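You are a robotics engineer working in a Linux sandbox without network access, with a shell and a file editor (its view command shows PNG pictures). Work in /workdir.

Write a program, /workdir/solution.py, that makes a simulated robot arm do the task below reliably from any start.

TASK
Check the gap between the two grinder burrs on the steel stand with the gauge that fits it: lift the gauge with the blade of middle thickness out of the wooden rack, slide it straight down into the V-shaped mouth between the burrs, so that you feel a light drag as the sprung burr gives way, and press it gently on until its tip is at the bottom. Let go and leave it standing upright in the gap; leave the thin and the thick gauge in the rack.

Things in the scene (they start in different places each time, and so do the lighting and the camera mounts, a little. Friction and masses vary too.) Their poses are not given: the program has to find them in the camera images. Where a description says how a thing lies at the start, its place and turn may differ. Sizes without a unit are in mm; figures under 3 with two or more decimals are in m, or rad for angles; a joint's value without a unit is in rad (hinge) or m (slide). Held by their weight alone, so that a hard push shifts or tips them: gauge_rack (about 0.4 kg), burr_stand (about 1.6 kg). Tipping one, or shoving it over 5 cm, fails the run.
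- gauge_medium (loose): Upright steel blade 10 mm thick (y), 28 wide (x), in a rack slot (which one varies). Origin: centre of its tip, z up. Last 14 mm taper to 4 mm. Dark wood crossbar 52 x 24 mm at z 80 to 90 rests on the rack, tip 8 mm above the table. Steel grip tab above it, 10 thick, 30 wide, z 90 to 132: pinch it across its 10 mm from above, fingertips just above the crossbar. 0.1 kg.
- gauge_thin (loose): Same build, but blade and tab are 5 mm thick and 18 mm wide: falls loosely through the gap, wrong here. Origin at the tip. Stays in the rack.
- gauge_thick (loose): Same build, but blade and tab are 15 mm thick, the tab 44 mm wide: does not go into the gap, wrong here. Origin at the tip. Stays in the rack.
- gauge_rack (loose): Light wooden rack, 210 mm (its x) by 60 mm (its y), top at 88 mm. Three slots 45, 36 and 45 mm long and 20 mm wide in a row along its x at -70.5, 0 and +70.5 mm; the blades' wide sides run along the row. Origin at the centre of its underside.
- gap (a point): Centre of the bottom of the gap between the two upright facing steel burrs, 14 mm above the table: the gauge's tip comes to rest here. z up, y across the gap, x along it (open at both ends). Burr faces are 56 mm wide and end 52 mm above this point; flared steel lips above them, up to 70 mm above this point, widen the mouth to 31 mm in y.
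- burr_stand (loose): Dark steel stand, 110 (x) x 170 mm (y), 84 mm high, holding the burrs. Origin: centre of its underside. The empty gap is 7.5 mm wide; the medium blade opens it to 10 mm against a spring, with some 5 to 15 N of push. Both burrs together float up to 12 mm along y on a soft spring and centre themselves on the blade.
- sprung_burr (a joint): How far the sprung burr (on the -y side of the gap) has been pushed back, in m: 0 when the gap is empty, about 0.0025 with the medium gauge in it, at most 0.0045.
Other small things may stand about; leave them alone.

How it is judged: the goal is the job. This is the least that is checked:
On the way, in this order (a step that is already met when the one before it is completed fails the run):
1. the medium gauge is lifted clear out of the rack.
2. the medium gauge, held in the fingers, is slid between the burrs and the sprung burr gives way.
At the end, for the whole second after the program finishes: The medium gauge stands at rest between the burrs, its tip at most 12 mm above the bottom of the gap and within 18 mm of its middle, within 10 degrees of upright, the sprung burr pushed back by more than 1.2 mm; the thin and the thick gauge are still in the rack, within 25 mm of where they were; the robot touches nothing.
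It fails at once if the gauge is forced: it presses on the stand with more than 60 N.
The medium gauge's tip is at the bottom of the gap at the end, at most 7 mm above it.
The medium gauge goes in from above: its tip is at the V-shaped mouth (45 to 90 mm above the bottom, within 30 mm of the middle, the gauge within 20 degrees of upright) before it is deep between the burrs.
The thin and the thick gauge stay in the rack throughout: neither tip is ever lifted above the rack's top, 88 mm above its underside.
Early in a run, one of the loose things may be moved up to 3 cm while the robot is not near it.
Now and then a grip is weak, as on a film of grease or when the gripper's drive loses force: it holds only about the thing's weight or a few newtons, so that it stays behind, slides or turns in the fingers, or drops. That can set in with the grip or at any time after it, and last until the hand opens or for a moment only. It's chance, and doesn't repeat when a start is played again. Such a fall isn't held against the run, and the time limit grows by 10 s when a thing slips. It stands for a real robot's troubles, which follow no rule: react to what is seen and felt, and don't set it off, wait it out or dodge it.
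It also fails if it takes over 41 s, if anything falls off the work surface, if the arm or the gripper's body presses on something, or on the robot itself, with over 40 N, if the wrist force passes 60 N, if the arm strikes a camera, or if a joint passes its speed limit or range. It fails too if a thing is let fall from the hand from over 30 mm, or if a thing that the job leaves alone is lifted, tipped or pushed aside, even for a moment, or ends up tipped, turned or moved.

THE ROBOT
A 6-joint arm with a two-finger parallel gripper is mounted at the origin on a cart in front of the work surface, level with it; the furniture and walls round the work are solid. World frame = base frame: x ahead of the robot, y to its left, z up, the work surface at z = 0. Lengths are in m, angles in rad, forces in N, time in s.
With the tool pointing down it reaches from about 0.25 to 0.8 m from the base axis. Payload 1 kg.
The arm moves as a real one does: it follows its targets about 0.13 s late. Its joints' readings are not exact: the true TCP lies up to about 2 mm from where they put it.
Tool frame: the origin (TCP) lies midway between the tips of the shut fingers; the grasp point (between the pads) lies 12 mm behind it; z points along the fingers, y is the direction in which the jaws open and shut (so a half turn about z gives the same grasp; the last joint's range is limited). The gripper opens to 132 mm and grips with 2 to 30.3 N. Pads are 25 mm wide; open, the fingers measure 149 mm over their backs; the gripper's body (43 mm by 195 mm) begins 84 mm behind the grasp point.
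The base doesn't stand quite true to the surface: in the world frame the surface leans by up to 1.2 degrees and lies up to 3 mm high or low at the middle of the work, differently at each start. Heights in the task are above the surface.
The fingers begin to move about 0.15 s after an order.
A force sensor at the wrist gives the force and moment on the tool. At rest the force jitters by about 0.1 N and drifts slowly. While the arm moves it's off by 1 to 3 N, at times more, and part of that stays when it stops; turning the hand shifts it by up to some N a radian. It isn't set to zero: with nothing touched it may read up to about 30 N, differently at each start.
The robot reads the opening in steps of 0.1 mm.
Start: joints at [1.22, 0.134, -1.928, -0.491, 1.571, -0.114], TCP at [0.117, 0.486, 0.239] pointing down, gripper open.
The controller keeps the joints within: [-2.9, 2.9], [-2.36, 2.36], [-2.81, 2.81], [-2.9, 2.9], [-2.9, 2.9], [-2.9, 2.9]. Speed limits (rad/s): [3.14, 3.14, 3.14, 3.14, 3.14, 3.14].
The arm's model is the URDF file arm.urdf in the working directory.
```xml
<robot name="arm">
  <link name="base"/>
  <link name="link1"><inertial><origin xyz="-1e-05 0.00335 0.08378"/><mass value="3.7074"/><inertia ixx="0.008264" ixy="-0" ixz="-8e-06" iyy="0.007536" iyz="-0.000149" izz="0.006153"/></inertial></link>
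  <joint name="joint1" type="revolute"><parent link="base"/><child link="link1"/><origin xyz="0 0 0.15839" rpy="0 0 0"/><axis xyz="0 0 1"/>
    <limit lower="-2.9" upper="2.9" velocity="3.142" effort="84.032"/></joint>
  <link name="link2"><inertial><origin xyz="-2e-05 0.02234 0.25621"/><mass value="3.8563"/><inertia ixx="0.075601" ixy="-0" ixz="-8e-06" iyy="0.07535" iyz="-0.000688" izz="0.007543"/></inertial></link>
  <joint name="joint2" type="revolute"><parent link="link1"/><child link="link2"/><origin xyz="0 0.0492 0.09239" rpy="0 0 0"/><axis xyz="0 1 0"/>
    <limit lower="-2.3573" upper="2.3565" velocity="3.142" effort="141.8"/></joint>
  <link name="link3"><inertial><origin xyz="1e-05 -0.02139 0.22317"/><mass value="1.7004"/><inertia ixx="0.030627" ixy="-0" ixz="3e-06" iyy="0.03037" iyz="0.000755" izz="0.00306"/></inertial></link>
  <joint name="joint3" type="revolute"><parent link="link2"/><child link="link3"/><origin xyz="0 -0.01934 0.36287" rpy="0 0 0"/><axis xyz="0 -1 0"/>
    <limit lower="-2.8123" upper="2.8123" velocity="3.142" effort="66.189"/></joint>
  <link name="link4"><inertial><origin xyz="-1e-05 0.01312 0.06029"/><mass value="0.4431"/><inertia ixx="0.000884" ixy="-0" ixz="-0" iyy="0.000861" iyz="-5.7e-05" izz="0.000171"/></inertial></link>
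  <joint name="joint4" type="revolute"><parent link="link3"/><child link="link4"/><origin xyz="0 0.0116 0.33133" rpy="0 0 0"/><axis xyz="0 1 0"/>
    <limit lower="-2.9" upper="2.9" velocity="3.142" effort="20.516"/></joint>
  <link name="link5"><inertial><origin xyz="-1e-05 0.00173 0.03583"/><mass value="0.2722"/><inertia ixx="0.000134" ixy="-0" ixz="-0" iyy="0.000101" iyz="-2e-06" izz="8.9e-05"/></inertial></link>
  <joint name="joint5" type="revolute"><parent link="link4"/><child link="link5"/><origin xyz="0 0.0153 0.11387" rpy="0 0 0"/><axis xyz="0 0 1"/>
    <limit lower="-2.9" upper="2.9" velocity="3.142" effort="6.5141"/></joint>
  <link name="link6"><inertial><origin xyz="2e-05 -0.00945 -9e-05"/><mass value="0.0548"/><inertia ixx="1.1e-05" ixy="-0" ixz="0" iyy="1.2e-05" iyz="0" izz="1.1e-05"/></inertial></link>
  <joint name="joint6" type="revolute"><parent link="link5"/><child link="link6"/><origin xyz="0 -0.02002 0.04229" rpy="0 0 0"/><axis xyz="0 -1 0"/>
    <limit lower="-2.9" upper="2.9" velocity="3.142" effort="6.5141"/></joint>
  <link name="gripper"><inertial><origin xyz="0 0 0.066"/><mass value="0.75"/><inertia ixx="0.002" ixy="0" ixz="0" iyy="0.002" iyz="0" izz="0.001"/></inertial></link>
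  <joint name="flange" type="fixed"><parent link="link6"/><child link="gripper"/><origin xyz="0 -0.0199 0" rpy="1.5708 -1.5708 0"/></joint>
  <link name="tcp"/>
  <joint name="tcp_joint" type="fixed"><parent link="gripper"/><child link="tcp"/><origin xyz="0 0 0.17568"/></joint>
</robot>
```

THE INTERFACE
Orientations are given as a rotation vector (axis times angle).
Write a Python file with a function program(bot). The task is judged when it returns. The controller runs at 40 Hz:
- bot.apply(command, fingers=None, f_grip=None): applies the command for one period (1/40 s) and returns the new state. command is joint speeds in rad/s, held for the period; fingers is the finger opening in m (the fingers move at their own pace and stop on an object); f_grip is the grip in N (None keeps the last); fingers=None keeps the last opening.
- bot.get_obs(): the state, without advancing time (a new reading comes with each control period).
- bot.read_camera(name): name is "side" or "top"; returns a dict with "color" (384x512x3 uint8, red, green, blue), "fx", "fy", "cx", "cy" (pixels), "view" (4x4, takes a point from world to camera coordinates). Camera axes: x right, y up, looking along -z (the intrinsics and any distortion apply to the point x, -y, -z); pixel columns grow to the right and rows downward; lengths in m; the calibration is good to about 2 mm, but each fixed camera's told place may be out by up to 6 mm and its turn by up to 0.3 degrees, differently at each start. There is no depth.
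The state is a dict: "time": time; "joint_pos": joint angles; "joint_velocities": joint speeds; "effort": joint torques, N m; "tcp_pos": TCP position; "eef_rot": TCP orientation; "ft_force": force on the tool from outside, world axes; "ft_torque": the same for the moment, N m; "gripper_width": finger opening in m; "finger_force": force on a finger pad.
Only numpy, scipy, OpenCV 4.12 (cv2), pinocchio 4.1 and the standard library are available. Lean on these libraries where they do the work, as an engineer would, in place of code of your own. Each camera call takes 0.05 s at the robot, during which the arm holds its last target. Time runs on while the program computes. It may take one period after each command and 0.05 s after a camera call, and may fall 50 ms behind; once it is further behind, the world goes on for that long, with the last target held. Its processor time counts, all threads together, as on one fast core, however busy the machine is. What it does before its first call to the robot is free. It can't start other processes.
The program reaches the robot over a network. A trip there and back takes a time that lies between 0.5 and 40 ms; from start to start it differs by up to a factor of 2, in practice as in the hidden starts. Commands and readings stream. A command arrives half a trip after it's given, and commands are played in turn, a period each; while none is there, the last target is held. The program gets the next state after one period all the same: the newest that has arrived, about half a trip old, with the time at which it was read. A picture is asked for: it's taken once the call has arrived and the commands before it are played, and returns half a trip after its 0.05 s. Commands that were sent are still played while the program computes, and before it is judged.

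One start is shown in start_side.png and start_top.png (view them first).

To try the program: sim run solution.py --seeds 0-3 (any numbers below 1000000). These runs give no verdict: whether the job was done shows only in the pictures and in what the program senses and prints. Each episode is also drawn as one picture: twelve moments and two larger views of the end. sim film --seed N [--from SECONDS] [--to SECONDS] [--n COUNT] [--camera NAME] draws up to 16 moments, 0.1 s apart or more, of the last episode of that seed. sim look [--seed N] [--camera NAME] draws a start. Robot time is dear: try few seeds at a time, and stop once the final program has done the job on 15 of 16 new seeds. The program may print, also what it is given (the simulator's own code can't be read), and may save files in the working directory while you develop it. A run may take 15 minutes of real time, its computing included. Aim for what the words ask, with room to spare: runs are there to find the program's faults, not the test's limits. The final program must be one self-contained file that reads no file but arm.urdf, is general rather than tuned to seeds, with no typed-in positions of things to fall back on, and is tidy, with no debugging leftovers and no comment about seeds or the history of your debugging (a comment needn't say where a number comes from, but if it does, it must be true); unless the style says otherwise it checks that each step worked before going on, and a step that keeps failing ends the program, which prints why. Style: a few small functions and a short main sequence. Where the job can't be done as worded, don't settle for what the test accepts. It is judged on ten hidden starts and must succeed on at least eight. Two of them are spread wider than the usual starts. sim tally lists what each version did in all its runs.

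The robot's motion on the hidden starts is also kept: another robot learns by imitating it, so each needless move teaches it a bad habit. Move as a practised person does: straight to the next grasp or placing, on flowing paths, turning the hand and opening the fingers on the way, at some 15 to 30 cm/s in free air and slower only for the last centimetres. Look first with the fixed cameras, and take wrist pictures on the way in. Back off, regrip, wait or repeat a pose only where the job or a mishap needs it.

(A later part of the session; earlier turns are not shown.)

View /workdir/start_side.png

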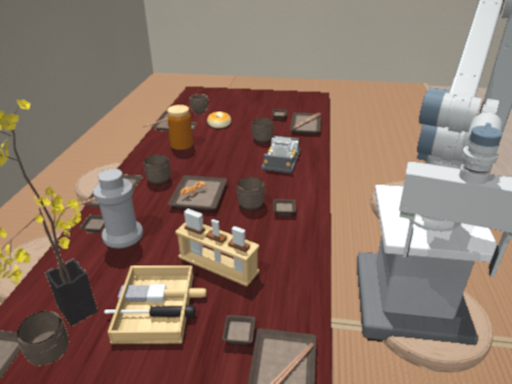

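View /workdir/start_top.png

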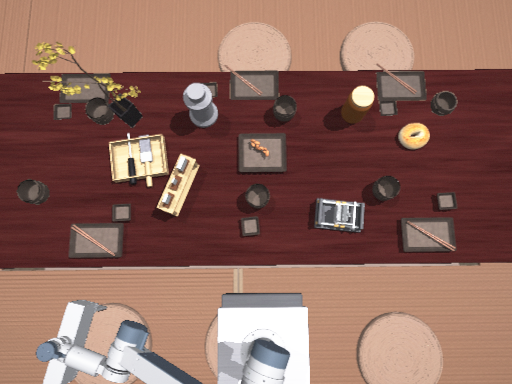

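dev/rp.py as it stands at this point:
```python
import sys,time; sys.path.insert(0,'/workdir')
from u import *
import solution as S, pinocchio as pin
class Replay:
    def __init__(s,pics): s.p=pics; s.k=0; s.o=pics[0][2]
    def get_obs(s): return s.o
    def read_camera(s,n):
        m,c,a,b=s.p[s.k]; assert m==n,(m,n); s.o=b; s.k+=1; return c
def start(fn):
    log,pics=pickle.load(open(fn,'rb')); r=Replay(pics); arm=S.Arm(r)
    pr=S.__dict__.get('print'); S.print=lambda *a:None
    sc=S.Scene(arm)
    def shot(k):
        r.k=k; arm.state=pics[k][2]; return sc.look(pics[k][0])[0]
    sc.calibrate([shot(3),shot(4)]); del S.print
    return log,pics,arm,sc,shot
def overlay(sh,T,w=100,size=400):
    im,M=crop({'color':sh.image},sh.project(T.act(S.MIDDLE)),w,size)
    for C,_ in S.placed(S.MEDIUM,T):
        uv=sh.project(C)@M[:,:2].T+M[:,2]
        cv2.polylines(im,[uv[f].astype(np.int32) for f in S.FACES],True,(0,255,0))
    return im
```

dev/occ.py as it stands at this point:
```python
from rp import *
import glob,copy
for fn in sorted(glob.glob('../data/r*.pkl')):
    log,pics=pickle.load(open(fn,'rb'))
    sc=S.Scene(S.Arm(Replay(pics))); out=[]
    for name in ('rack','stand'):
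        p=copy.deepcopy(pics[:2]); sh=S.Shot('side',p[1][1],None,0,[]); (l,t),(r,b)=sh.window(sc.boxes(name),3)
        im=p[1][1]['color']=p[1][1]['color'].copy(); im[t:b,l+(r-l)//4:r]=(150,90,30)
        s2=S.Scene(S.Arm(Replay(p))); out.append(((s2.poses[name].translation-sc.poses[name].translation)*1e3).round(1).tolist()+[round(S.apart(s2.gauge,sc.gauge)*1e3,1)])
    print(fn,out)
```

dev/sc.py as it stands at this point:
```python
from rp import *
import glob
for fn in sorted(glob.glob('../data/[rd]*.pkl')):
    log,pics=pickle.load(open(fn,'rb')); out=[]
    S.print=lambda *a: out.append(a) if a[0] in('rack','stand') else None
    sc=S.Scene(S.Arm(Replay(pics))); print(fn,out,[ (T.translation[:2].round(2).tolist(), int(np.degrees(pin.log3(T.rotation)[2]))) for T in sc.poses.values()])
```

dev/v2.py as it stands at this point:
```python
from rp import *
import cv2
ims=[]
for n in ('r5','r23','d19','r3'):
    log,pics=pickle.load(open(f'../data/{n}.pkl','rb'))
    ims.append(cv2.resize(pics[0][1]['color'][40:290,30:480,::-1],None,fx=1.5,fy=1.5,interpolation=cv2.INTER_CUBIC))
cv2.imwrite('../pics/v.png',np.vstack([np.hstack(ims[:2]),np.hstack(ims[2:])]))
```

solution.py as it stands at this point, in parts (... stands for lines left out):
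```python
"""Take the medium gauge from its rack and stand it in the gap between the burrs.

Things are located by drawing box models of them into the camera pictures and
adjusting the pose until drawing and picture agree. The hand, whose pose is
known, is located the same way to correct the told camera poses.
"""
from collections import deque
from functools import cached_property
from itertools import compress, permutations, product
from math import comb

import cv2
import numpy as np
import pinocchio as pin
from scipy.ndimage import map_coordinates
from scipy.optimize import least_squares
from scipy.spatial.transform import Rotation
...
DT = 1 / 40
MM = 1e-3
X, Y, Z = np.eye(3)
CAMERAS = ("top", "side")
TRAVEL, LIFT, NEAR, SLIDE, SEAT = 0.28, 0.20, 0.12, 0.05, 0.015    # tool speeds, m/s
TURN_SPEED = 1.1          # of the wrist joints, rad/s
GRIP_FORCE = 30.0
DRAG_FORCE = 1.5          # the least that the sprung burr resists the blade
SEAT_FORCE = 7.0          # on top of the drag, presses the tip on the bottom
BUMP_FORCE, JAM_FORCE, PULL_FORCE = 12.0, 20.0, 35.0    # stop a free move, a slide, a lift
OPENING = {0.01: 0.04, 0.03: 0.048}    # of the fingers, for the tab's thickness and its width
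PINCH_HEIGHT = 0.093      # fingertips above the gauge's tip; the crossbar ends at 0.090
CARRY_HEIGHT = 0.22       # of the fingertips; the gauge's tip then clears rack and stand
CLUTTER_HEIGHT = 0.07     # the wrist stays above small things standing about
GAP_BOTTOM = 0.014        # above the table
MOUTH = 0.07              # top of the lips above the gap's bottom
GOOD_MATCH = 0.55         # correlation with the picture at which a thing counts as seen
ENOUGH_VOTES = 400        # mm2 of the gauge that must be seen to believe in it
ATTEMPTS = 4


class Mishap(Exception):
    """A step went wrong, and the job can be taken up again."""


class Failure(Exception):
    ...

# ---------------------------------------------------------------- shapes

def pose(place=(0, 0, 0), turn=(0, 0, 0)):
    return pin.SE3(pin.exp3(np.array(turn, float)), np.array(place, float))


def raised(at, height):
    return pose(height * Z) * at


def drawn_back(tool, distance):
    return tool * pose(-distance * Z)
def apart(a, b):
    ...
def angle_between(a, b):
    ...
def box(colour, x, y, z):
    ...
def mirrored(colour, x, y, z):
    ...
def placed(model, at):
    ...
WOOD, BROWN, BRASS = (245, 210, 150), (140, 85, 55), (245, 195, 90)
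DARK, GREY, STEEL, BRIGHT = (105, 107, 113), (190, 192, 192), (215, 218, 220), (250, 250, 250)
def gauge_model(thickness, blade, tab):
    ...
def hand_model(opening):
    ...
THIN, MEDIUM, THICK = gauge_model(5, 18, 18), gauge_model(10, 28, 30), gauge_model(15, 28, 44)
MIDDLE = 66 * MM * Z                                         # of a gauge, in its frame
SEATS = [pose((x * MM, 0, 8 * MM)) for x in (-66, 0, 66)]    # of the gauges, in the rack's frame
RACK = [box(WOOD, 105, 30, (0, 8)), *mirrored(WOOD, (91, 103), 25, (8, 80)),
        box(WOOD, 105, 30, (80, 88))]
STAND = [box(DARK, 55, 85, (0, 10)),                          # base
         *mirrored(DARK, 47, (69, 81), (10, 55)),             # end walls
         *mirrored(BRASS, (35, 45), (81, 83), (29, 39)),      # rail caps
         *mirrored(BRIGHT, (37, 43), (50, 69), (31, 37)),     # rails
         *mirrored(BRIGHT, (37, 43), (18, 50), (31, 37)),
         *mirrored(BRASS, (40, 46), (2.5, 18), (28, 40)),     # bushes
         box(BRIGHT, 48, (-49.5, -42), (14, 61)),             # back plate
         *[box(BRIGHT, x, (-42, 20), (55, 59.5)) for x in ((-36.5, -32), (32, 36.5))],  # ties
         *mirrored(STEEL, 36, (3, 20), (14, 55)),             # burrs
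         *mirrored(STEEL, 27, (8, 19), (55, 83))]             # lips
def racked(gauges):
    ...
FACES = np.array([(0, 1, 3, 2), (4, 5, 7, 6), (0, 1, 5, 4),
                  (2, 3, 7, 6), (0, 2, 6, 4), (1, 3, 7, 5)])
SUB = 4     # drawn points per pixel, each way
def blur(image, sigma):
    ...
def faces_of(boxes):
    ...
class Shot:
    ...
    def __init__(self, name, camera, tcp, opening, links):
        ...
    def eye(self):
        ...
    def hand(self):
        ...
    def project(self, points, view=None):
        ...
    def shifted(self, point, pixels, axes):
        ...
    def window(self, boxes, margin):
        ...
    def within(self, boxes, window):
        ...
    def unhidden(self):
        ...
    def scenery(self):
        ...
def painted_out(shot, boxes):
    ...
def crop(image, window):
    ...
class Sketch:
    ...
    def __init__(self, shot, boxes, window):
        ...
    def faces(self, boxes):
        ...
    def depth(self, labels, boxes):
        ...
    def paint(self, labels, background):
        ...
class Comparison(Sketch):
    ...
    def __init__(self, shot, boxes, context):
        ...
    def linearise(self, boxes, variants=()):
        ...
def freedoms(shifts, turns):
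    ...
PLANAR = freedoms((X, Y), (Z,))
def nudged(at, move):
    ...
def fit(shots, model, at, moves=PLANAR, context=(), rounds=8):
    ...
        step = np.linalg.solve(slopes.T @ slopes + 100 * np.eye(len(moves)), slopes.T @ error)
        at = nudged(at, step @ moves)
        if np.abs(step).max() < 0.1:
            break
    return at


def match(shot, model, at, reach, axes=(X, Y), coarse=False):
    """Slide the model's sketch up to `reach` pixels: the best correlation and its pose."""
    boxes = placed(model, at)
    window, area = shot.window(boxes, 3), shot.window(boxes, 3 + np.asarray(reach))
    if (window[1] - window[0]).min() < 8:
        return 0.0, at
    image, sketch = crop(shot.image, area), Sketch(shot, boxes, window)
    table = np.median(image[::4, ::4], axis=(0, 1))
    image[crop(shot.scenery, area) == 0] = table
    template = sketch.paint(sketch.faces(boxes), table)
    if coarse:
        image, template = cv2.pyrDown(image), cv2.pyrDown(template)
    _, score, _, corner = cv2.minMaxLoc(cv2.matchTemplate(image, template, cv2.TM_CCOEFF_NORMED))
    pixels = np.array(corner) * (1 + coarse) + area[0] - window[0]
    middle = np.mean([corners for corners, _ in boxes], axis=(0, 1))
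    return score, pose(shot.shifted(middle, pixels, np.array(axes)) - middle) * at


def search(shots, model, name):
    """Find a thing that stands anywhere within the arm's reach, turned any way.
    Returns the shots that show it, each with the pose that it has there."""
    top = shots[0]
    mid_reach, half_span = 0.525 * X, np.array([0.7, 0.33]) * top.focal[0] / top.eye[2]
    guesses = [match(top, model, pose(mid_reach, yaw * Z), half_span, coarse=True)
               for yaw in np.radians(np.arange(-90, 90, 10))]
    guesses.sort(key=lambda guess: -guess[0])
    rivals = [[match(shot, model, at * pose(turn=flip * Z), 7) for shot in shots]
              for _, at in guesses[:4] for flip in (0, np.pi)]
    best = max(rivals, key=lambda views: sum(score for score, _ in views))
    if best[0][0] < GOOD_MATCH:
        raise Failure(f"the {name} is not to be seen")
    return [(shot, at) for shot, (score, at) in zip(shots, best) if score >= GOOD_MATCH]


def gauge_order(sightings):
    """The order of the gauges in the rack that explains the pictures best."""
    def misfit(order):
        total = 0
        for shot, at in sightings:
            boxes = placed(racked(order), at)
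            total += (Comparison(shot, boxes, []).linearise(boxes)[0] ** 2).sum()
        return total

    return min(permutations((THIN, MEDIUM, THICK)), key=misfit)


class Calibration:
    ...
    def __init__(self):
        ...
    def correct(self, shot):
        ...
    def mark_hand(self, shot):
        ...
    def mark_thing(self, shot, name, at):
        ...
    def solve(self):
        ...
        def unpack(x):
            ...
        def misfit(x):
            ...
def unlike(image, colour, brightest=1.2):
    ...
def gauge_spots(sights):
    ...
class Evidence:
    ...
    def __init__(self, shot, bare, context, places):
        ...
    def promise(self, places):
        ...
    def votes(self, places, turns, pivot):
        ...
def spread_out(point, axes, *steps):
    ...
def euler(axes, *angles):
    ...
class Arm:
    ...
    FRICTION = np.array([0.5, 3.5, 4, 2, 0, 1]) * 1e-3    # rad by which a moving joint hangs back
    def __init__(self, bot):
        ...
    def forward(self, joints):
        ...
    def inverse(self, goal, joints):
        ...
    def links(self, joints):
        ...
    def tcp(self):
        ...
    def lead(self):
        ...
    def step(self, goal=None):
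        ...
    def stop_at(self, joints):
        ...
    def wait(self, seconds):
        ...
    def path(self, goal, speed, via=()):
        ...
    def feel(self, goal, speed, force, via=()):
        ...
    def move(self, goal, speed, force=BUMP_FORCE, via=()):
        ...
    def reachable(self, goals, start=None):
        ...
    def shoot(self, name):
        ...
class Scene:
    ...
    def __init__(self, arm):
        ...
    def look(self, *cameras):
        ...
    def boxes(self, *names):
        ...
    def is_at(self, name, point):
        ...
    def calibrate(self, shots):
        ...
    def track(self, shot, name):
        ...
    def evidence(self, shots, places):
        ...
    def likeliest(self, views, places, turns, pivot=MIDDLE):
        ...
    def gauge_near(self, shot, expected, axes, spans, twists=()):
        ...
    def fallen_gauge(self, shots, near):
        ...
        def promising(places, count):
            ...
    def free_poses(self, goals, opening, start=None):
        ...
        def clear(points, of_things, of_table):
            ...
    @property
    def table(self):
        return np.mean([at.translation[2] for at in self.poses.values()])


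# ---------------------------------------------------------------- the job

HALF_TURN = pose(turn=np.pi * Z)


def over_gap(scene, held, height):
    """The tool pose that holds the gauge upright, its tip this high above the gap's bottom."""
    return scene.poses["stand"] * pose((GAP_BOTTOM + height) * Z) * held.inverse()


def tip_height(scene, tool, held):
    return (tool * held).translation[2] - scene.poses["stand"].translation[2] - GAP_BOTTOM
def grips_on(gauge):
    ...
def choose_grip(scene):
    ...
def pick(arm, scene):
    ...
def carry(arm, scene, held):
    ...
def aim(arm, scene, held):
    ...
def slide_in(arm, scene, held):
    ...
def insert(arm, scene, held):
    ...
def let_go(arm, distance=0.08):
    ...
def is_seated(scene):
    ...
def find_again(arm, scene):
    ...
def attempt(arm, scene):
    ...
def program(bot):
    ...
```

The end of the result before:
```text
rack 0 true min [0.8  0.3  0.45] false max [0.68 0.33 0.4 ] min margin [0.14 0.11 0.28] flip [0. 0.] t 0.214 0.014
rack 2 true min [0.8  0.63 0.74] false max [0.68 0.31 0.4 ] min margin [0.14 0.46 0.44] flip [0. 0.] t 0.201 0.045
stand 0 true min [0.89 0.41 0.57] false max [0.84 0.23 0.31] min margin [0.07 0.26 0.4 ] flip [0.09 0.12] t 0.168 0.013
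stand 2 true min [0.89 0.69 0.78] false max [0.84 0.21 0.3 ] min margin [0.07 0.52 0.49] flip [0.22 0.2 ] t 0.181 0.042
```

```bash
cd /workdir && cp solution.py dev/sol_prev.py && python - <<'E'
s=open('solution.py').read()
old=s[s.index('def search(shots, model, name):'):s.index('def gauge_order(')]
new='''def likeness(shot, model, at):
    """Correlation between the fine detail of the picture and that of the model's sketch."""
    boxes = placed(model, at)
    window = shot.window(boxes, 10)
    image, sketch = blur(crop(shot.image, window), 0.7), Sketch(shot, boxes, window)
    labels = sketch.faces(boxes)
    drawn = sketch.paint(labels, np.median(image, axis=(0, 1)))
    covered = labels[SUB // 2::SUB, SUB // 2::SUB] > 0
    return np.corrcoef([(i - blur(i, 3))[covered].ravel() for i in (image, drawn)])[0, 1]


def search(shots, model, name):
    """Find a thing that stands anywhere within the arm's reach, turned any way.
    Returns the shots that show it, each with the pose that it has there."""
    top, side = shots
    unsearched = copy(top)
    halves = [(0.525, y, 0) for y in (-0.3, 0.3)]    # middles of the reach's right and left half
    reach = np.array([0.38, 0.33]) * top.focal[0] / top.eye[2]
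    for _ in range(4):
        _, guess = max((match(unsearched, model, pose(half, yaw * Z), reach, coarse=True)
                        for half in halves for yaw in np.radians(range(-90, 90, 10))),
                       key=lambda found: found[0])
        ways_round = [fit([top], model, match(top, model, way, 4)[1], rounds=2)
                      for way in (guess, guess * HALF_TURN)]
        at = max(ways_round, key=lambda way: likeness(top, model, way))
        if likeness(top, model, at) > GOOD_LIKENESS:
            score, at_side = match(side, model, at, 7)
            return [(top, at), (side, at_side)] if score > GOOD_MATCH else [(top, at)]
        unsearched.image = painted_out(unsearched, placed(model, guess))
    raise Failure(f"the {name} is not to be seen")


'''
s=s.replace(old,new)
s=s.replace("from collections import deque\n","from collections import deque\nfrom copy import copy\n")
s=s.replace("GOOD_MATCH = 0.55         # correlation with the picture at which a thing counts as seen\n",
"GOOD_MATCH = 0.55         # correlation with the picture at which a thing counts as seen\nGOOD_LIKENESS = 0.5       # the same for fine detail, which tells a thing from its look-alikes\n")
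s=s.replace("HALF_TURN = pose(turn=np.pi * Z)\n\n\n","",1)
s=s.replace("def raised(at, height):","HALF_TURN = pose(turn=np.pi * Z)\n\n\ndef raised(at, height):",1)
open('solution.py','w').write(s)
E
grep -n -B3 -A3 "the job$" solution.py; awk 'length>100{print FNR": "length}' solution.py
cd dev && cat > cmp.py <<'E'
from rp import *
import glob, sol_prev as P, copy, cv2
lk=S.likeness; L=[]
S.likeness=lambda *a:(L.append(lk(*a)),L[-1])[1]
for fn in sorted(glob.glob('../data/[rd]*.pkl')):
    log,pics=pickle.load(open(fn,'rb')); L.clear(); t=time.process_time()
    a=S.Scene(S.Arm(Replay(pics))); t=time.process_time()-t; t2=time.process_time(); b=P.Scene(P.Arm(Replay(pics))); t2=time.process_time()-t2
    print(fn,np.round(L[2::3],2),[round(S.apart(a.poses[n],b.poses[n])*1e3,1) for n in a.poses],round(S.apart(a.gauge,b.gauge)*1e3,1),round(np.degrees(S.angle_between(a.poses['stand'],b.poses['stand'])),1),round(t,2),round(t2,2))
E
python cmp.py | sed 's/np.float64//g'; python occ.py | sed 's/np.float64//g'
```

```text
796-        return np.mean([at.translation[2] for at in self.poses.values()])
797-
798-
799:# ---------------------------------------------------------------- the job
800-
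801-def over_gap(scene, held, height):
802-    """The tool pose that holds the gauge upright, its tip this high above the gap's bottom."""
../data/d10.pkl [0.87 0.84] [(0.1), (0.3)] 0.2 0.1 0.89 1.01
../data/d11.pkl [0.86 0.85] [(0.5), (0.5)] 0.5 0.1 0.76 0.72
../data/d12.pkl [0.82 0.78] [(0.1), (0.3)] 0.0 0.1 0.67 0.7
../data/d13.pkl [0.82 0.85] [(0.1), (0.1)] 0.1 0.0 0.99 0.86
../data/d14.pkl [0.9  0.82] [(0.1), (0.6)] 0.1 0.0 1.05 0.93
../data/d15.pkl [0.86 0.84] [(0.1), (0.3)] 0.2 0.1 0.9 0.98
../data/d16.pkl [0.86 0.82] [(0.3), (0.1)] 0.3 0.0 1.09 1.0
../data/d17.pkl [0.86 0.78] [(0.1), (0.4)] 0.1 0.4 1.13 1.0
../data/d18.pkl [0.78 0.86] [(0.2), (0.2)] 0.2 0.2 1.06 0.67
../data/d19.pkl [0.86 0.8 ] [(0.1), (0.3)] 0.0 0.0 1.11 0.95
../data/r0.pkl [0.84 0.87] [(0.2), (0.2)] 0.2 0.1 1.16 1.06
../data/r1.pkl [0.85 0.84] [(0.1), (0.1)] 0.2 0.1 1.1 0.97
../data/r2.pkl [0.8 0.8] [(0.3), (0.7)] 0.3 0.2 1.18 1.04
../data/r20.pkl [0.74 0.78] [(0.1), (0.4)] 0.1 0.1 1.04 0.93
../data/r21.pkl [0.85 0.82] [(0.2), (0.3)] 0.1 0.1 0.73 0.72
../data/r22.pkl [0.78 0.82] [(0.1), (0.3)] 0.1 0.1 0.69 0.62
../data/r23.pkl [0.84 0.79] [(0.3), (0.8)] 0.3 0.1 1.03 1.02
../data/r3.pkl [0.74 0.84] [(0.2), (0.1)] 0.2 0.1 0.69 0.58
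../data/r4.pkl [0.75 0.81] [(0.2), (0.3)] 0.2 0.0 0.68 0.61
../data/r5.pkl [0.87 0.79] [(0.4), (0.2)] 0.3 0.1 0.64 0.57
../data/r6.pkl [0.85 0.83] [(0.3), (0.5)] 0.3 0.3 0.68 0.58
../data/r7.pkl [0.82 0.78] [(0.2), (0.6)] 0.2 0.0 0.66 0.56
../data/r8.pkl [0.84 0.85] [(0.1), (0.4)] 0.1 0.0 1.18 0.6
../data/r9.pkl [0.81 0.83] [(0.4), (0.2)] 0.4 0.1 0.99 1.14
../data/r0.pkl [[0.5, 0.9, -3.1, (3.2)], [-1.1, -0.2, 1.3, (0.7)]]
../data/r1.pkl [[-0.1, 0.4, -1.2, (1.3)], [0.8, 0.7, -4.6, (1.4)]]
../data/r2.pkl [[1.1, 1.3, -3.7, (3.9)], [-1.3, -0.2, 1.9, (1.2)]]
../data/r20.pkl [[-0.1, -0.6, 2.2, (2.2)], [-0.0, -0.1, -4.2, (1.1)]]
../data/r21.pkl [[0.3, -0.6, 1.7, (1.9)], [0.6, 0.2, -4.5, (1.4)]]
../data/r22.pkl [[0.2, -0.7, 2.1, (2.2)], [-0.3, -0.1, 0.2, (0.1)]]
../data/r23.pkl [[0.6, -0.7, 1.6, (1.9)], [-1.7, -0.4, -3.5, (0.4)]]
../data/r3.pkl [[-0.5, 0.2, -0.5, (1.0)], [0.6, 0.1, -1.5, (0.6)]]
../data/r4.pkl [[0.6, 0.9, -3.2, (3.4)], [-1.4, -0.2, -2.9, (0.4)]]
../data/r5.pkl [[0.6, 2.3, -5.8, (6.3)], [-2.6, -0.5, 3.8, (1.8)]]
../data/r6.pkl [[-0.2, 1.8, -5.3, (5.8)], [1.4, 0.2, -3.0, (1.2)]]
../data/r7.pkl [[1.2, 2.4, -6.9, (7.1)], [-0.2, -0.1, 0.8, (0.3)]]
../data/r8.pkl [[0.1, 0.1, -1.6, (1.6)], [0.2, 0.2, -3.0, (0.6)]]
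../data/r9.pkl [[-0.8, -1.3, 4.2, (4.5)], [-1.0, -0.2, 0.3, (0.5)]]
```

```bash
cd /workdir/dev && cat > wide.py <<'E'
from rp import *
import glob, copy, cv2
from itertools import permutations
rng=np.random.default_rng(1); S.print=lambda *a:None
class K:
    def __init__(s,q): s.q=q.copy(); s.t=0; s.w=.01; s.Q=[]; s.V=[]
    def get_obs(s): return dict(time=s.t,joint_pos=s.q.copy(),ft_force=np.zeros(3),gripper_width=s.w,finger_force=30)
    def apply(s,c,fingers=None,f_grip=None): s.q=s.q+c/40; s.t+=.025; s.Q.append(s.q); s.V.append(c); return s.get_obs()
files=sorted(glob.glob('../data/[rd]*.pkl'))
for i in range(48):
    log,pics=pickle.load(open(files[i%24],'rb')); sc=S.Scene(S.Arm(Replay(pics))); p=copy.deepcopy(pics[:2])
    R=S.pose([rng.uniform(.36,.7),rng.uniform(.12,.36),0],[0,0,rng.uniform(-1.6,1.6)]); T=S.pose([rng.uniform(.34,.74),rng.uniform(-.42,-.14),0],[0,0,rng.uniform(-1.6,1.6)])
    order=list(permutations((S.THIN,S.MEDIUM,S.THICK)))[i%6]; G=R*S.SEATS[[g is S.MEDIUM for g in order].index(True)]
    for q in p:
        sh=sc.calibration.correct(S.Shot(q[0],q[1],None,0,[])); im=sc.bare[q[0]].copy()
        for B in (S.placed(S.STAND,T),S.placed(S.racked(order),R)):
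            w=sh.window(B,4); sk=S.Sketch(sh,B,w); bl=S.blur; S.blur=lambda a,s:a
            im[w[0,1]:w[1,1],w[0,0]:w[1,0]]=sk.paint(sk.faces(B),S.crop(im,w)); S.blur=bl
        q[1]['color']=im
    try:
        s2=S.Scene(S.Arm(Replay(p))); e=[round(S.apart(s2.gauge,G)*1e3,1),round(S.apart(s2.poses['stand'],T)*1e3,1)]
        k=K(pics[0][2]['joint_pos']); arm=s2.arm=S.Arm(k); s2.look=lambda *a:[None]; s2.track=lambda *a:False; s2.calibrate=lambda *a:None
        grip,w=S.choose_grip(s2); held=S.pick(arm,s2); S.carry(arm,s2,held); arm.move(S.over_gap(s2,held,0),.1); arm.wait(.3)
        print(i,e,w,int(np.degrees(np.arccos(np.clip(-grip.rotation[2,2],-1,1)))),'v',np.abs(k.V).max().round(2),'q6',np.abs(k.Q)[:,5].max().round(2),round(k.t,1),round(S.apart(arm.tcp*held,S.over_gap(s2,S.pose(),0))*1e3,1))
    except S.Failure as f: print(i,f,R.translation,T.translation)
E
python wide.py | sed 's/np.float64//g'
```

```text
0 [(0.3), (1.0)] 0.01 0 v 1.1 q6 1.56 7.0 0.0
1 [(1.0), (0.3)] 0.01 0 v 1.03 q6 0.79 7.2 0.0
2 [(0.2), (1.0)] 0.01 0 v 1.84 q6 1.22 6.7 0.0
3 [(0.3), (0.5)] 0.01 0 v 1.75 q6 0.94 6.0 0.0
4 [(0.2), (0.9)] 0.01 0 v 1.5 q6 0.93 7.9 0.0
5 [(0.1), (0.2)] 0.01 0 v 1.37 q6 1.78 6.3 0.0
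6 [(1.2), (2.1)] 0.01 0 v 1.05 q6 1.33 6.0 0.0
7 [(1.0), (1.7)] 0.01 0 v 0.58 q6 1.37 6.6 0.0
8 [(0.5), (2.0)] 0.01 0 v 0.99 q6 1.55 6.6 0.0
9 [(0.9), (1.8)] 0.01 0 v 1.06 q6 1.1 6.1 0.0
10 [(0.2), (0.2)] 0.01 0 v 0.9 q6 0.33 6.0 0.0
11 [(0.7), (2.3)] 0.01 0 v 1.68 q6 0.71 6.8 0.0
12 [(0.1), (0.5)] 0.01 0 v 1.12 q6 1.15 7.1 0.0
13 [(0.5), (1.1)] 0.01 0 v 1.26 q6 0.48 7.3 0.0
14 [(0.4), (0.8)] 0.01 0 v 1.01 q6 1.02 6.8 0.0
15 [(0.3), (0.6)] 0.01 0 v 0.78 q6 0.66 6.8 0.0
16 [(0.3), (0.5)] 0.01 0 v 1.11 q6 0.77 6.2 0.0
17 [(1.3), (0.8)] 0.01 0 v 0.98 q6 0.69 7.0 0.0
18 [(1.1), (1.7)] 0.01 0 v 0.92 q6 1.52 7.5 0.0
19 [(0.2), (0.3)] 0.01 0 v 0.73 q6 0.51 6.6 0.0
20 [(1.6), (2.6)] 0.01 0 v 0.57 q6 0.4 6.5 0.0
21 [(0.8), (1.5)] 0.01 0 v 1.63 q6 2.18 6.2 0.0
22 the rack is not to be seen [0.6904 0.3059 0.    ] [ 0.6437 -0.2528  0.    ]
23 [(0.7), (1.7)] 0.01 0 v 0.87 q6 2.64 7.0 0.0
24 [(0.3), (0.8)] 0.01 0 v 1.33 q6 1.09 6.6 0.0
25 [(0.5), (0.3)] 0.01 0 v 0.91 q6 1.82 7.4 0.0
26 [(0.3), (0.6)] 0.01 0 v 1.91 q6 1.35 6.5 0.0
27 [(0.3), (0.6)] 0.01 0 v 0.71 q6 1.08 6.6 0.0
28 [(0.3), (0.8)] 0.01 0 v 0.58 q6 0.28 6.5 0.0
29 [(0.2), (0.1)] 0.01 0 v 1.86 q6 1.25 5.9 0.0
30 [(1.0), (2.4)] 0.01 0 v 1.28 q6 1.2 7.2 0.0
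31 [(1.0), (1.6)] 0.01 0 v 0.93 q6 0.9 6.9 0.0
32 [(0.7), (1.7)] 0.01 0 v 0.81 q6 1.13 6.7 0.0
33 [(0.9), (1.7)] 0.01 0 v 0.94 q6 0.82 5.7 0.0
34 [(0.1), (0.2)] 0.01 0 v 1.16 q6 0.38 7.2 0.0
35 [(0.7), (1.9)] 0.01 0 v 1.03 q6 0.83 6.4 0.0
36 [(0.4), (0.4)] 0.01 0 v 1.22 q6 1.03 6.4 0.0
37 [(0.5), (1.1)] 0.01 0 v 1.66 q6 1.42 6.5 0.0
38 [(0.2), (0.7)] 0.01 0 v 1.94 q6 1.41 6.2 0.0
39 the rack is not to be seen [0.6844 0.3112 0.    ] [ 0.678  -0.1571  0.    ]
40 [(0.3), (0.8)] 0.01 0 v 1.66 q6 1.67 6.4 0.0
41 [(0.4), (1.0)] 0.01 0 v 1.33 q6 2.13 6.1 0.0
42 the rack is not to be seen [0.506  0.2844 0.    ] [ 0.4943 -0.4144  0.    ]
43 [(0.2), (0.3)] 0.01 0 v 0.93 q6 1.02 6.6 0.0
44 [(1.9), (2.9)] 0.01 0 v 1.88 q6 1.62 6.5 0.0
45 [(0.6), (1.8)] 0.01 0 v 1.6 q6 1.0 6.4 0.0
46 [(0.7), (1.6)] 0.01 0 v 1.25 q6 1.44 7.3 0.0
47 [(1.0), (1.8)] 0.01 0 v 0.77 q6 1.7 6.4 0.0
```

```bash
cd /workdir/dev && sed -e 's/^    for q in p:/    if i not in (22,39,42): continue\n    for q in p:/' -e 's/^    try:/    cv2.imwrite(f"..\/pics\/w{i}.png",cv2.resize(p[0][1]["color"][40:290,30:330,::-1],None,fx=1.5,fy=1.5)); print(pin.log3(R.rotation))\n    try:/' -e 's/^files=/lk=S.likeness\ndef l2(*a):\n    v=lk(*a); print(round(v,2),a[2].translation.round(3),pin.log3(a[2].rotation).round(2)); return v\nS.likeness=l2\nfiles=/' wide.py > wide2.py && python wide2.py | tail -16; python -c "
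import cv2,numpy as np
cv2.imwrite('../pics/v.png',np.hstack([cv2.imread(f'../pics/w{i}.png') for i in (22,39,42)]))"
```

View /workdir/pics/v.png

```text
0.82 [0.523 0.257 0.   ] [ 0.   -0.   -0.01]
0.78 [ 0.411 -0.236  0.   ] [ 0.   -0.   -0.17]
0.54 [ 0.411 -0.236  0.   ] [0.   0.   2.98]
0.78 [ 0.411 -0.236  0.   ] [ 0.   -0.   -0.17]
0.84 [0.501 0.092 0.   ] [ 0.   -0.   -0.51]
0.84 [0.501 0.092 0.   ] [0.   0.   2.63]
0.84 [0.501 0.092 0.   ] [ 0.   -0.   -0.51]
0.85 [ 0.474 -0.18   0.   ] [0.   0.   0.17]
0.63 [ 0.474 -0.18   0.   ] [ 0.    0.   -2.97]
0.85 [ 0.474 -0.18   0.   ] [0.   0.   0.17]
0.81 [0.654 0.165 0.   ] [ 0.   -0.   -0.05]
0.81 [0.654 0.165 0.   ] [0.   0.   3.09]
0.81 [0.654 0.165 0.   ] [ 0.   -0.   -0.05]
0.83 [ 0.581 -0.239  0.   ] [0.   0.   0.16]
0.58 [ 0.581 -0.239  0.   ] [ 0.    0.   -2.98]
0.83 [ 0.581 -0.239  0.   ] [0.   0.   0.16]
```

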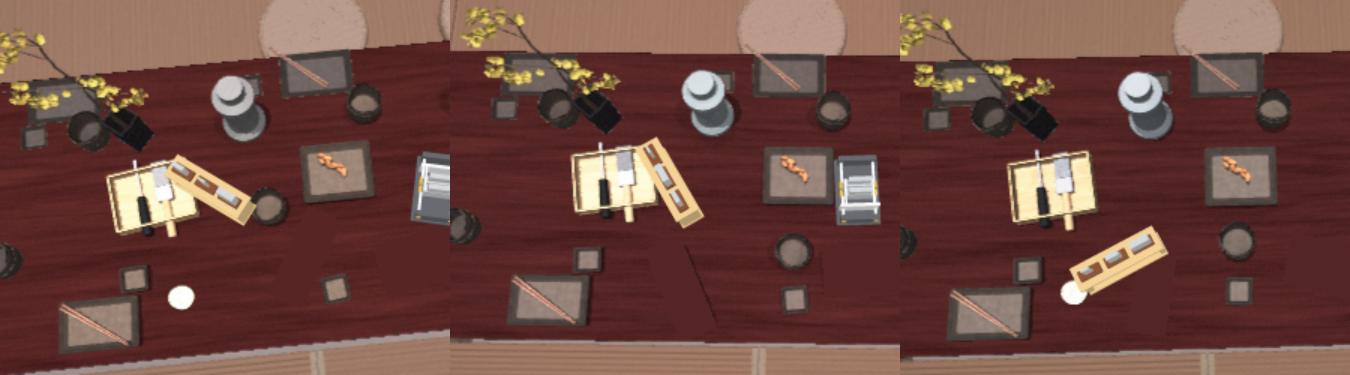

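```bash
cd /workdir && python - <<'E'
s=open('solution.py').read()
old=s[s.index('def match(shot'):s.index('def likeness(')]
new='''def match(shot, model, at, reach, coarse=False, outline_only=False):
    """Slide the model's sketch up to `reach` pixels: the best correlation and its pose.
    With `outline_only`, which is slower, neighbouring things do not disturb the match."""
    boxes = placed(model, at)
    window, area = shot.window(boxes, 3), shot.window(boxes, 3 + np.asarray(reach))
    if (window[1] - window[0]).min() < 8:
        return 0.0, at
    image, sketch = crop(shot.image, area), Sketch(shot, boxes, window)
    table = np.median(image[::4, ::4], axis=(0, 1))
    image[crop(shot.scenery, area) == 0] = table
    labels = sketch.faces(boxes)
    template = sketch.paint(labels, table)
    outline = cv2.dilate(np.uint8(labels[::SUB, ::SUB] > 0), np.ones((7, 7)))
    if coarse:
        image, template, outline = map(cv2.pyrDown, (image, template, outline))
    scores = cv2.matchTemplate(image, template, cv2.TM_CCOEFF_NORMED,
                               mask=outline if outline_only else None)
    _, score, _, corner = cv2.minMaxLoc(np.where(np.abs(scores) <= 1, scores, 0))
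    pixels = np.array(corner) * (1 + coarse) + area[0] - window[0]
    middle = np.mean([corners for corners, _ in boxes], axis=(0, 1))
    return score, pose(shot.shifted(middle, pixels, np.array([X, Y])) - middle) * at


'''
s=s.replace(old,new)
a=s[s.index('    for _ in range(4):\n        _, guess = max('):s.index('        at = max(ways_round')]
b='''    for tries in range(5):
        _, guess = max((match(unsearched, model, pose(half, yaw * Z), reach, True, tries > 0)
                        for half in halves for yaw in np.radians(range(-90, 90, 10))),
                       key=lambda found: found[0])
        ways_round = [fit([top], model, match(top, model, way, 4, outline_only=True)[1], rounds=2)
                      for way in (guess, guess * HALF_TURN)]
'''
s=s.replace(a,b)
open('solution.py','w').write(s)
E
grep -n "match(" solution.py; awk 'length>100{print FNR": "length}' solution.py; cd dev; python wide.py | sed 's/np.float64//g' | awk '{print}' | cut -c1-60 | paste - - ; python cmp.py | sed 's/np.float64//g'
```

```text
342:def match(shot, model, at, reach, coarse=False, outline_only=False):
384:        _, guess = max((match(unsearched, model, pose(half, yaw * Z), reach, True, tries > 0)
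387:        ways_round = [fit([top], model, match(top, model, way, 4, outline_only=True)[1], rounds=2)
391:            score, at_side = match(side, model, at, 7)
718:        score, new = match(shot, model, old, 16)
0 [(0.3), (1.0)] 0.01 0 v 1.1 q6 1.55 7.0 0.0	1 [(1.0), (0.1)] 0.01 0 v 1.03 q6 0.8 7.2 0.0
2 [(0.2), (1.0)] 0.01 0 v 1.84 q6 1.22 6.7 0.0	3 [(0.3), (0.5)] 0.01 0 v 1.75 q6 0.94 6.0 0.0
4 [(0.2), (0.9)] 0.01 0 v 1.5 q6 0.93 7.9 0.0	5 [(0.2), (0.2)] 0.01 0 v 1.37 q6 1.78 6.3 0.0
6 [(1.2), (2.1)] 0.01 0 v 1.05 q6 1.33 6.0 0.0	7 [(1.0), (1.7)] 0.01 0 v 0.58 q6 1.37 6.6 0.0
8 [(0.5), (2.0)] 0.01 0 v 0.99 q6 1.55 6.6 0.0	9 [(0.9), (1.8)] 0.01 0 v 1.06 q6 1.1 6.1 0.0
10 [(0.2), (0.2)] 0.01 0 v 0.9 q6 0.33 6.0 0.0	11 [(0.7), (2.3)] 0.01 0 v 1.68 q6 0.71 6.8 0.0
12 [(0.1), (0.5)] 0.01 0 v 1.12 q6 1.15 7.1 0.0	13 [(0.5), (1.1)] 0.01 0 v 1.26 q6 0.48 7.3 0.0
14 [(0.4), (0.8)] 0.01 0 v 1.01 q6 1.02 6.8 0.0	15 [(0.3), (0.6)] 0.01 0 v 0.78 q6 0.66 6.8 0.0
16 [(0.3), (0.5)] 0.01 0 v 1.11 q6 0.77 6.2 0.0	17 [(2.2), (0.7)] 0.01 0 v 0.98 q6 0.69 7.0 0.0
18 [(1.1), (1.7)] 0.01 0 v 0.92 q6 1.52 7.5 0.0	19 [(0.2), (0.3)] 0.01 0 v 0.73 q6 0.51 6.6 0.0
20 [(1.6), (2.6)] 0.01 0 v 0.57 q6 0.4 6.5 0.0	21 [(0.8), (1.5)] 0.01 0 v 1.63 q6 2.18 6.2 0.0
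22 [(1.1), (1.6)] 0.01 0 v 1.31 q6 1.79 7.3 0.0	23 [(0.7), (1.7)] 0.01 0 v 0.87 q6 2.64 7.0 0.0
24 [(0.3), (0.8)] 0.01 0 v 1.33 q6 1.09 6.6 0.0	25 [(0.5), (0.3)] 0.01 0 v 0.91 q6 1.82 7.4 0.0
26 [(0.3), (0.6)] 0.01 0 v 1.91 q6 1.35 6.5 0.0	27 [(0.3), (0.6)] 0.01 0 v 0.71 q6 1.08 6.6 0.0
28 [(0.3), (0.8)] 0.01 0 v 0.58 q6 0.28 6.5 0.0	29 [(0.2), (0.1)] 0.01 0 v 1.86 q6 1.25 5.9 0.0
30 [(1.0), (2.4)] 0.01 0 v 1.28 q6 1.2 7.2 0.0	31 [(1.0), (1.6)] 0.01 0 v 0.93 q6 0.9 6.9 0.0
32 [(0.7), (1.7)] 0.01 0 v 0.81 q6 1.13 6.7 0.0	33 [(0.9), (1.7)] 0.01 0 v 0.94 q6 0.82 5.7 0.0
34 [(0.1), (0.2)] 0.01 0 v 1.16 q6 0.38 7.2 0.0	35 [(0.7), (1.9)] 0.01 0 v 1.03 q6 0.83 6.4 0.0
36 [(0.4), (0.4)] 0.01 0 v 1.22 q6 1.03 6.4 0.0	37 [(0.5), (1.1)] 0.01 0 v 1.66 q6 1.42 6.5 0.0
38 [(0.2), (0.7)] 0.01 0 v 1.93 q6 1.41 6.2 0.0	39 [(0.4), (0.7)] 0.01 0 v 1.54 q6 1.22 6.4 0.0
40 [(0.3), (0.8)] 0.01 0 v 1.66 q6 1.67 6.4 0.0	41 [(0.4), (1.0)] 0.01 0 v 1.33 q6 2.13 6.1 0.0
42 the rack is not to be seen [0.506  0.2844 0.    ] [ 0.494	43 [(0.2), (0.3)] 0.01 0 v 0.93 q6 1.02 6.6 0.0
44 [(1.9), (2.9)] 0.01 0 v 1.88 q6 1.62 6.5 0.0	45 [(0.6), (1.8)] 0.01 0 v 1.6 q6 1.0 6.4 0.0
46 [(0.7), (1.6)] 0.01 0 v 1.25 q6 1.44 7.3 0.0	47 [(1.0), (1.8)] 0.01 0 v 0.77 q6 1.7 6.4 0.0
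../data/d10.pkl [0.87 0.84] [(0.1), (0.3)] 0.2 0.1 1.18 0.75
../data/d11.pkl [0.86 0.85] [(0.5), (0.5)] 0.5 0.1 0.74 0.63
../data/d12.pkl [0.82 0.78] [(0.1), (0.3)] 0.0 0.1 0.65 0.51
../data/d13.pkl [0.82 0.85] [(0.1), (0.1)] 0.1 0.0 0.72 0.58
../data/d14.pkl [0.9  0.82] [(0.1), (0.6)] 0.1 0.0 0.64 0.8
../data/d15.pkl [0.86 0.84] [(0.1), (0.3)] 0.2 0.1 1.07 0.66
../data/d16.pkl [0.86 0.82] [(0.3), (0.1)] 0.3 0.0 1.21 1.0
../data/d17.pkl [0.86 0.78] [(0.1), (0.4)] 0.1 0.4 1.1 0.78
../data/d18.pkl [0.78 0.86] [(0.2), (0.2)] 0.2 0.2 0.7 0.61
../data/d19.pkl [0.86 0.8 ] [(0.1), (0.3)] 0.0 0.0 0.83 1.0
../data/r0.pkl [0.84 0.87] [(0.2), (0.2)] 0.2 0.1 1.18 0.92
../data/r1.pkl [0.85 0.84] [(0.1), (0.1)] 0.2 0.1 0.64 0.58
../data/r2.pkl [0.8 0.8] [(0.3), (0.7)] 0.3 0.2 0.71 0.64
../data/r20.pkl [0.74 0.78] [(0.1), (0.4)] 0.1 0.1 0.81 0.63
../data/r21.pkl [0.85 0.82] [(0.2), (0.3)] 0.1 0.1 1.21 1.11
../data/r22.pkl [0.78 0.82] [(0.1), (0.3)] 0.1 0.1 0.96 0.89
../data/r23.pkl [0.84 0.79] [(0.3), (0.8)] 0.3 0.1 1.1 0.95
../data/r3.pkl [0.74 0.84] [(0.2), (0.1)] 0.2 0.1 1.01 0.86
../data/r4.pkl [0.75 0.81] [(0.2), (0.3)] 0.2 0.0 1.09 1.02
../data/r5.pkl [0.87 0.79] [(0.4), (0.2)] 0.3 0.1 1.01 0.61
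../data/r6.pkl [0.85 0.83] [(0.3), (0.5)] 0.3 0.3 0.69 0.54
../data/r7.pkl [0.82 0.78] [(0.2), (0.6)] 0.2 0.0 0.66 0.55
../data/r8.pkl [0.84 0.85] [(0.1), (0.4)] 0.1 0.0 0.72 0.64
../data/r9.pkl [0.81 0.83] [(0.4), (0.2)] 0.4 0.1 0.71 0.66
```

```bash
cd /workdir/dev && sed -i 's/(22,39,42): continue/(42,): continue/' wide2.py && python wide2.py | grep -A22 '^\[ *-*0\. ' | head -24
```

```text
[ 0.      0.     -1.0997]
0.36 [0.484 0.321 0.   ] [ 0.   -0.   -1.07]
0.36 [0.484 0.321 0.   ] [0.   0.   2.07]
0.36 [0.484 0.321 0.   ] [ 0.   -0.   -1.07]
0.2 [ 0.697 -0.345  0.   ] [ 0.    0.   -1.59]
0.2 [ 0.697 -0.345  0.   ] [0.   0.   1.55]
0.2 [ 0.697 -0.345  0.   ] [ 0.    0.   -1.59]
0.19 [ 0.387 -0.603  0.   ] [0.   0.   1.38]
0.19 [ 0.387 -0.603  0.   ] [ 0.    0.   -1.76]
0.19 [ 0.387 -0.603  0.   ] [0.   0.   1.38]
-0.06 [0.662 0.678 0.   ] [ 0.   -0.   -1.56]
-0.06 [0.662 0.678 0.   ] [0.   0.   1.58]
-0.06 [0.662 0.678 0.   ] [ 0.   -0.   -1.56]
0.29 [0.682 0.391 0.   ] [0.   0.   0.18]
0.29 [0.682 0.391 0.   ] [ 0.    0.   -2.97]
0.29 [0.682 0.391 0.   ] [0.   0.   0.18]
42 the rack is not to be seen [0.506  0.2844 0.    ] [ 0.4943 -0.4144  0.    ]
0.87 [0.547 0.296 0.   ] [ 0.   -0.   -0.38]
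0.87 [0.547 0.296 0.   ] [0.   0.   2.76]
0.87 [0.547 0.296 0.   ] [ 0.   -0.   -0.38]
0.79 [ 0.589 -0.292  0.   ] [ 0.   -0.   -0.14]
0.55 [ 0.589 -0.292  0.   ] [0.   0.   3.01]
0.79 [ 0.589 -0.292  0.   ] [ 0.   -0.   -0.14]
```

```bash
cd /workdir && python - <<'E'
s=open('solution.py').read()
s=s.replace("    for tries in range(5):\n","    for careful in (False, True, True, True):\n").replace("reach, True, tries > 0)","reach, True, careful)")
s=s.replace("        unsearched.image = painted_out(unsearched, placed(model, guess))\n","        if careful:\n            unsearched.image = painted_out(unsearched, placed(model, guess))\n")
open('solution.py','w').write(s)
E
cd dev; python wide.py | sed 's/np.float64//g' | grep -c " v "; cd ..; sed -n 342,397p solution.py; sed -n 805,1010p solution.py
```

```text
48
def match(shot, model, at, reach, coarse=False, outline_only=False):
    """Slide the model's sketch up to `reach` pixels: the best correlation and its pose.
    With `outline_only`, which is slower, neighbouring things do not disturb the match."""
    boxes = placed(model, at)
    window, area = shot.window(boxes, 3), shot.window(boxes, 3 + np.asarray(reach))
    if (window[1] - window[0]).min() < 8:
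        return 0.0, at
    image, sketch = crop(shot.image, area), Sketch(shot, boxes, window)
    table = np.median(image[::4, ::4], axis=(0, 1))
    image[crop(shot.scenery, area) == 0] = table
    labels = sketch.faces(boxes)
    template = sketch.paint(labels, table)
    outline = cv2.dilate(np.uint8(labels[::SUB, ::SUB] > 0), np.ones((7, 7)))
    if coarse:
        image, template, outline = map(cv2.pyrDown, (image, template, outline))
    scores = cv2.matchTemplate(image, template, cv2.TM_CCOEFF_NORMED,
                               mask=outline if outline_only else None)
    _, score, _, corner = cv2.minMaxLoc(np.where(np.abs(scores) <= 1, scores, 0))
    pixels = np.array(corner) * (1 + coarse) + area[0] - window[0]
    middle = np.mean([corners for corners, _ in boxes], axis=(0, 1))
    return score, pose(shot.shifted(middle, pixels, np.array([X, Y])) - middle) * at


def likeness(shot, model, at):
    """Correlation between the fine detail of the picture and that of the model's sketch."""
    boxes = placed(model, at)
    window = shot.window(boxes, 10)
    image, sketch = blur(crop(shot.image, window), 0.7), Sketch(shot, boxes, window)
    labels = sketch.faces(boxes)
    drawn = sketch.paint(labels, np.median(image, axis=(0, 1)))
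    covered = labels[SUB // 2::SUB, SUB // 2::SUB] > 0
    return np.corrcoef([(i - blur(i, 3))[covered].ravel() for i in (image, drawn)])[0, 1]


def search(shots, model, name):
    """Find a thing that stands anywhere within the arm's reach, turned any way.
    Returns the shots that show it, each with the pose that it has there."""
    top, side = shots
    unsearched = copy(top)
    halves = [(0.525, y, 0) for y in (-0.3, 0.3)]    # middles of the reach's right and left half
    reach = np.array([0.38, 0.33]) * top.focal[0] / top.eye[2]
    for careful in (False, True, True, True):
        _, guess = max((match(unsearched, model, pose(half, yaw * Z), reach, True, careful)
                        for half in halves for yaw in np.radians(range(-90, 90, 10))),
                       key=lambda found: found[0])
        ways_round = [fit([top], model, match(top, model, way, 4, outline_only=True)[1], rounds=2)
                      for way in (guess, guess * HALF_TURN)]
        at = max(ways_round, key=lambda way: likeness(top, model, way))
        if likeness(top, model, at) > GOOD_LIKENESS:
            score, at_side = match(side, model, at, 7)
            return [(top, at), (side, at_side)] if score > GOOD_MATCH else [(top, at)]
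        if careful:
            unsearched.image = painted_out(unsearched, placed(model, guess))
    raise Failure(f"the {name} is not to be seen")


# ---------------------------------------------------------------- the job

def over_gap(scene, held, height):
    """The tool pose that holds the gauge upright, its tip this high above the gap's bottom."""
    return scene.poses["stand"] * pose((GAP_BOTTOM + height) * Z) * held.inverse()


def tip_height(scene, tool, held):
    return (tool * held).translation[2] - scene.poses["stand"].translation[2] - GAP_BOTTOM


def grips_on(gauge):
    """Tool poses in the gauge's frame that pinch the tab, with its width there, best first:
    from above across its thickness if the gauge is upright, aslant if it has fallen."""
    options, leans = [], np.radians([0, 20, -20, 40, -40, 55, -55, 68, -68, 80, -80])
    for (swivel, width), lean in product(((0, 0.01), (np.pi / 2, 0.03)), leans):
        slant = abs(np.sin(lean))
        grip = (pose((PINCH_HEIGHT + 0.015 * slant) * Z, swivel * Z) * pose(turn=lean * Y)
                * pose(-0.004 * slant * Z, np.pi * X))
        tilt = np.arccos(np.clip(-(gauge * grip).rotation[2, 2], -1, 1))
        if tilt < np.radians(60):
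            options.append((tilt ** 2 + 0.5 * lean ** 2 + 0.15 * swivel, grip, width))
    return [(grip, width) for _, grip, width in sorted(options, key=lambda option: option[0])]


def choose_grip(scene):
    """The best grip with which the hand has room both here and at the gap. Hand and gauge are
    the same after a half turn; `scene.gauge` is set to the way round in which it will go in."""
    for grip, width in grips_on(scene.gauge):
        tools = [scene.gauge * grip, scene.gauge * grip * HALF_TURN]
        for tool, joints in scene.free_poses(tools, OPENING[width]):
            gauges = [scene.gauge, scene.gauge * HALF_TURN]
            ends = [over_gap(scene, tool.actInv(gauge), 0) for gauge in gauges]
            for end, _ in scene.free_poses(ends, width, joints):
                scene.gauge = tool * end.actInv(over_gap(scene, pose(), 0))
                return scene.gauge.actInv(tool), width
    raise Failure("the hand cannot get at the gauge and bring it to the gap")


def pick(arm, scene):
    """Pinch the gauge's tab; returns the gauge's pose in the tool frame."""
    grip, width = choose_grip(scene)
    in_rack = scene.is_at("rack", scene.gauge.translation)
    arm.fingers = OPENING[width]
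    ready = drawn_back(scene.gauge * grip, 0.06)
    if apart(arm.lead, ready) < 0.05:
        arm.move(ready, NEAR)
    else:
        arm.move(ready, TRAVEL, via=[raised(ready, 0.07).translation])
        if in_rack and scene.track(*scene.look("side"), "rack"):
            arm.move(drawn_back(scene.gauge * grip, 0.06), NEAR)
    arm.move(scene.gauge * grip, NEAR)
    arm.wait(0.15)
    arm.fingers = 0.0
    arm.wait(0.15)
    if in_rack:
        scene.calibrate(scene.look(*CAMERAS))
    for _ in range(20):
        arm.step()
        if arm.state["finger_force"] > 1 and abs(arm.state["gripper_width"] - width) < 2 * MM:
            arm.holding = width
            miss = arm.tcp.actInv(scene.gauge * grip).translation
            return pose(miss * [1, 0, 1]) * grip.inverse()
    raise Mishap(f"the fingers closed to {arm.state['gripper_width'] / MM:.1f} mm, not on the tab")


def carry(arm, scene, held):
    """Lift the gauge straight up and swing it over to above the mouth."""
    for _ in range(ATTEMPTS):
        rise = max(CARRY_HEIGHT - arm.lead.translation[2], 0.03)
        arm.move(raised(arm.lead, rise), LIFT, PULL_FORCE)
        scene.track(*scene.look("top"), "stand")
        above = over_gap(scene, held, MOUTH + 0.03)
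        arch = min(0.05, apart(arm.lead, above) / 4)
        if not arm.feel(above, TRAVEL, BUMP_FORCE,
                        via=[raised(at, arch).translation for at in (arm.lead, above)]):
            return
        print("The gauge knocked on something; lifting it higher.")
    raise Failure("the way to the stand is blocked")


def aim(arm, scene, held):
    """Above the mouth: make up for a stand that has moved or a gauge that has shifted
    between the pads. Returns the gauge's pose in the tool frame."""
    shot, = scene.look("side")
    moved, expected = scene.track(shot, "stand"), shot.tcp * held
    seen = scene.gauge_near(shot, expected, shot.tcp.rotation.T[::2], (18, 36), range(-20, 21, 5))
    if seen is not None and (apart(seen, expected) > 5 * MM
                             or angle_between(seen, expected) > np.radians(4)):
        moved, held = True, shot.tcp.actInv(seen)
    if moved:
        arm.move(over_gap(scene, held, MOUTH + 0.03), NEAR)
    return held


def slide_in(arm, scene, held):
    """Slide the blade down and press it on; says what was wrong if it did not feel right."""
    start = min(tip_height(scene, arm.lead, held), MOUTH + 0.005)
    if arm.feel(over_gap(scene, held, start), NEAR, BUMP_FORCE):
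        return "struck something above the mouth"
    stopped = arm.feel(over_gap(scene, held, 0.005), SLIDE, JAM_FORCE)
    drag = arm.resistance
    if start > MOUTH and drag < DRAG_FORCE:
        return "met no drag"
    # A weak grip lets the gauge ride up until the crossbar meets the fingertips.
    beyond = max(0, held.inverse().translation[2] - PINCH_HEIGHT) + 0.018
    if not (stopped or arm.feel(over_gap(scene, held, -beyond), SEAT, SEAT_FORCE)):
        return "met no bottom"
    left = tip_height(scene, arm.tcp, held)
    if left > 0.03:
        return f"stuck {left / MM:.0f} mm above the bottom"
    print(f"The blade went in against {drag:.1f} N and stopped at a height of {left / MM:.1f} mm.")
    return None


def insert(arm, scene, held):
    for _ in range(ATTEMPTS):
        if tip_height(scene, arm.lead, held) > MOUTH:
            held = aim(arm, scene, held)
        trouble = slide_in(arm, scene, held)
        if trouble is None:
            scene.gauge = over_gap(scene, pose(), 0)
            return
        print(f"The blade {trouble}; drawing it out to aim again.")
        rise = MOUTH + 0.04 - tip_height(scene, arm.lead, held)
        arm.move(raised(arm.lead, rise), NEAR, PULL_FORCE)
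        arm.wait(0.3)
    raise Failure("the blade does not go into the gap")


def let_go(arm, distance=0.08):
    """Open the fingers and draw them back off the tab."""
    wide = arm.state["gripper_width"] > 0.027
    arm.fingers, arm.holding = OPENING[0.03 if wide else 0.01], None
    arm.wait(0.25)
    arm.move(drawn_back(arm.lead, distance), LIFT, PULL_FORCE)
    arm.wait(0.25)


def is_seated(scene):
    """Look whether the gauge stands upright on the bottom of the gap."""
    bottom = over_gap(scene, pose(), 0)
    seen = scene.gauge_near(*scene.look("side"), bottom, bottom.rotation.T[::2], (15, 48), [0])
    if seen is None:
        raise Mishap("the gauge is not seen in the gap")
    scene.gauge, (along, _, high) = seen, bottom.actInv(seen).translation
    lean = np.degrees(angle_between(seen, bottom))
    print(f"The gauge is seen with its tip {high / MM:.1f} mm above the bottom, "
          f"{abs(along) / MM:.1f} mm off the middle, leaning {lean:.1f} degrees.")
    return abs(along) < 0.015 and high < 0.005 and lean < 8


def find_again(arm, scene):
    """After a mishap: see whether the gauge has stayed where it was, else search for it."""
    lost_at = arm.tcp.translation
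    let_go(arm, np.clip(0.18 - arm.lead.translation[2], 0, 0.08))
    shot, = scene.look("side")
    scene.track(shot, "rack")
    seen = scene.gauge_near(shot, scene.gauge, (X, Y), (9, 6))
    if seen is not None:
        scene.gauge = seen
        return
    bearing = np.arctan2(lost_at[1], lost_at[0]) - 0.4
    aside = pose(turn=bearing * Z) * pose((0.27, 0, 0.28), np.pi * X)
    aside, _ = arm.reachable([aside, aside * HALF_TURN])[0]
    arm.move(raised(arm.lead, max(CARRY_HEIGHT - arm.lead.translation[2], 0)), LIFT)
    arm.move(aside, TRAVEL)
    arm.wait(0.3)
    shots = scene.look(*CAMERAS)
    for name in ("rack", "stand"):
        scene.track(shots[0], name)
    scene.gauge = scene.fallen_gauge(shots, lost_at)


def attempt(arm, scene):
    """One try at the job from wherever the gauge is; True if it is done."""
    held = pick(arm, scene)
    if not (scene.is_at("stand", scene.gauge.translation) and scene.gauge.rotation[2, 2] > 0.95):
        carry(arm, scene, held)
    insert(arm, scene, held)
    let_go(arm)
    return is_seated(scene)


def program(bot):
    arm = Arm(bot)
    try:
        scene = Scene(arm)
        for _ in range(ATTEMPTS):
            try:
                if attempt(arm, scene):
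                    print("Done: the medium gauge stands on the bottom of the gap.")
                    return
                print("The gauge does not stand right yet; gripping it again.")
            except Mishap as what:
                print(f"At {arm.state['time']:.1f} s {what}; looking for the gauge again.")
                find_again(arm, scene)
        raise Failure(f"the gauge was not seated in {ATTEMPTS} attempts")
    except (Failure, Mishap) as why:
        print(f"Stopped: {why}.")
```

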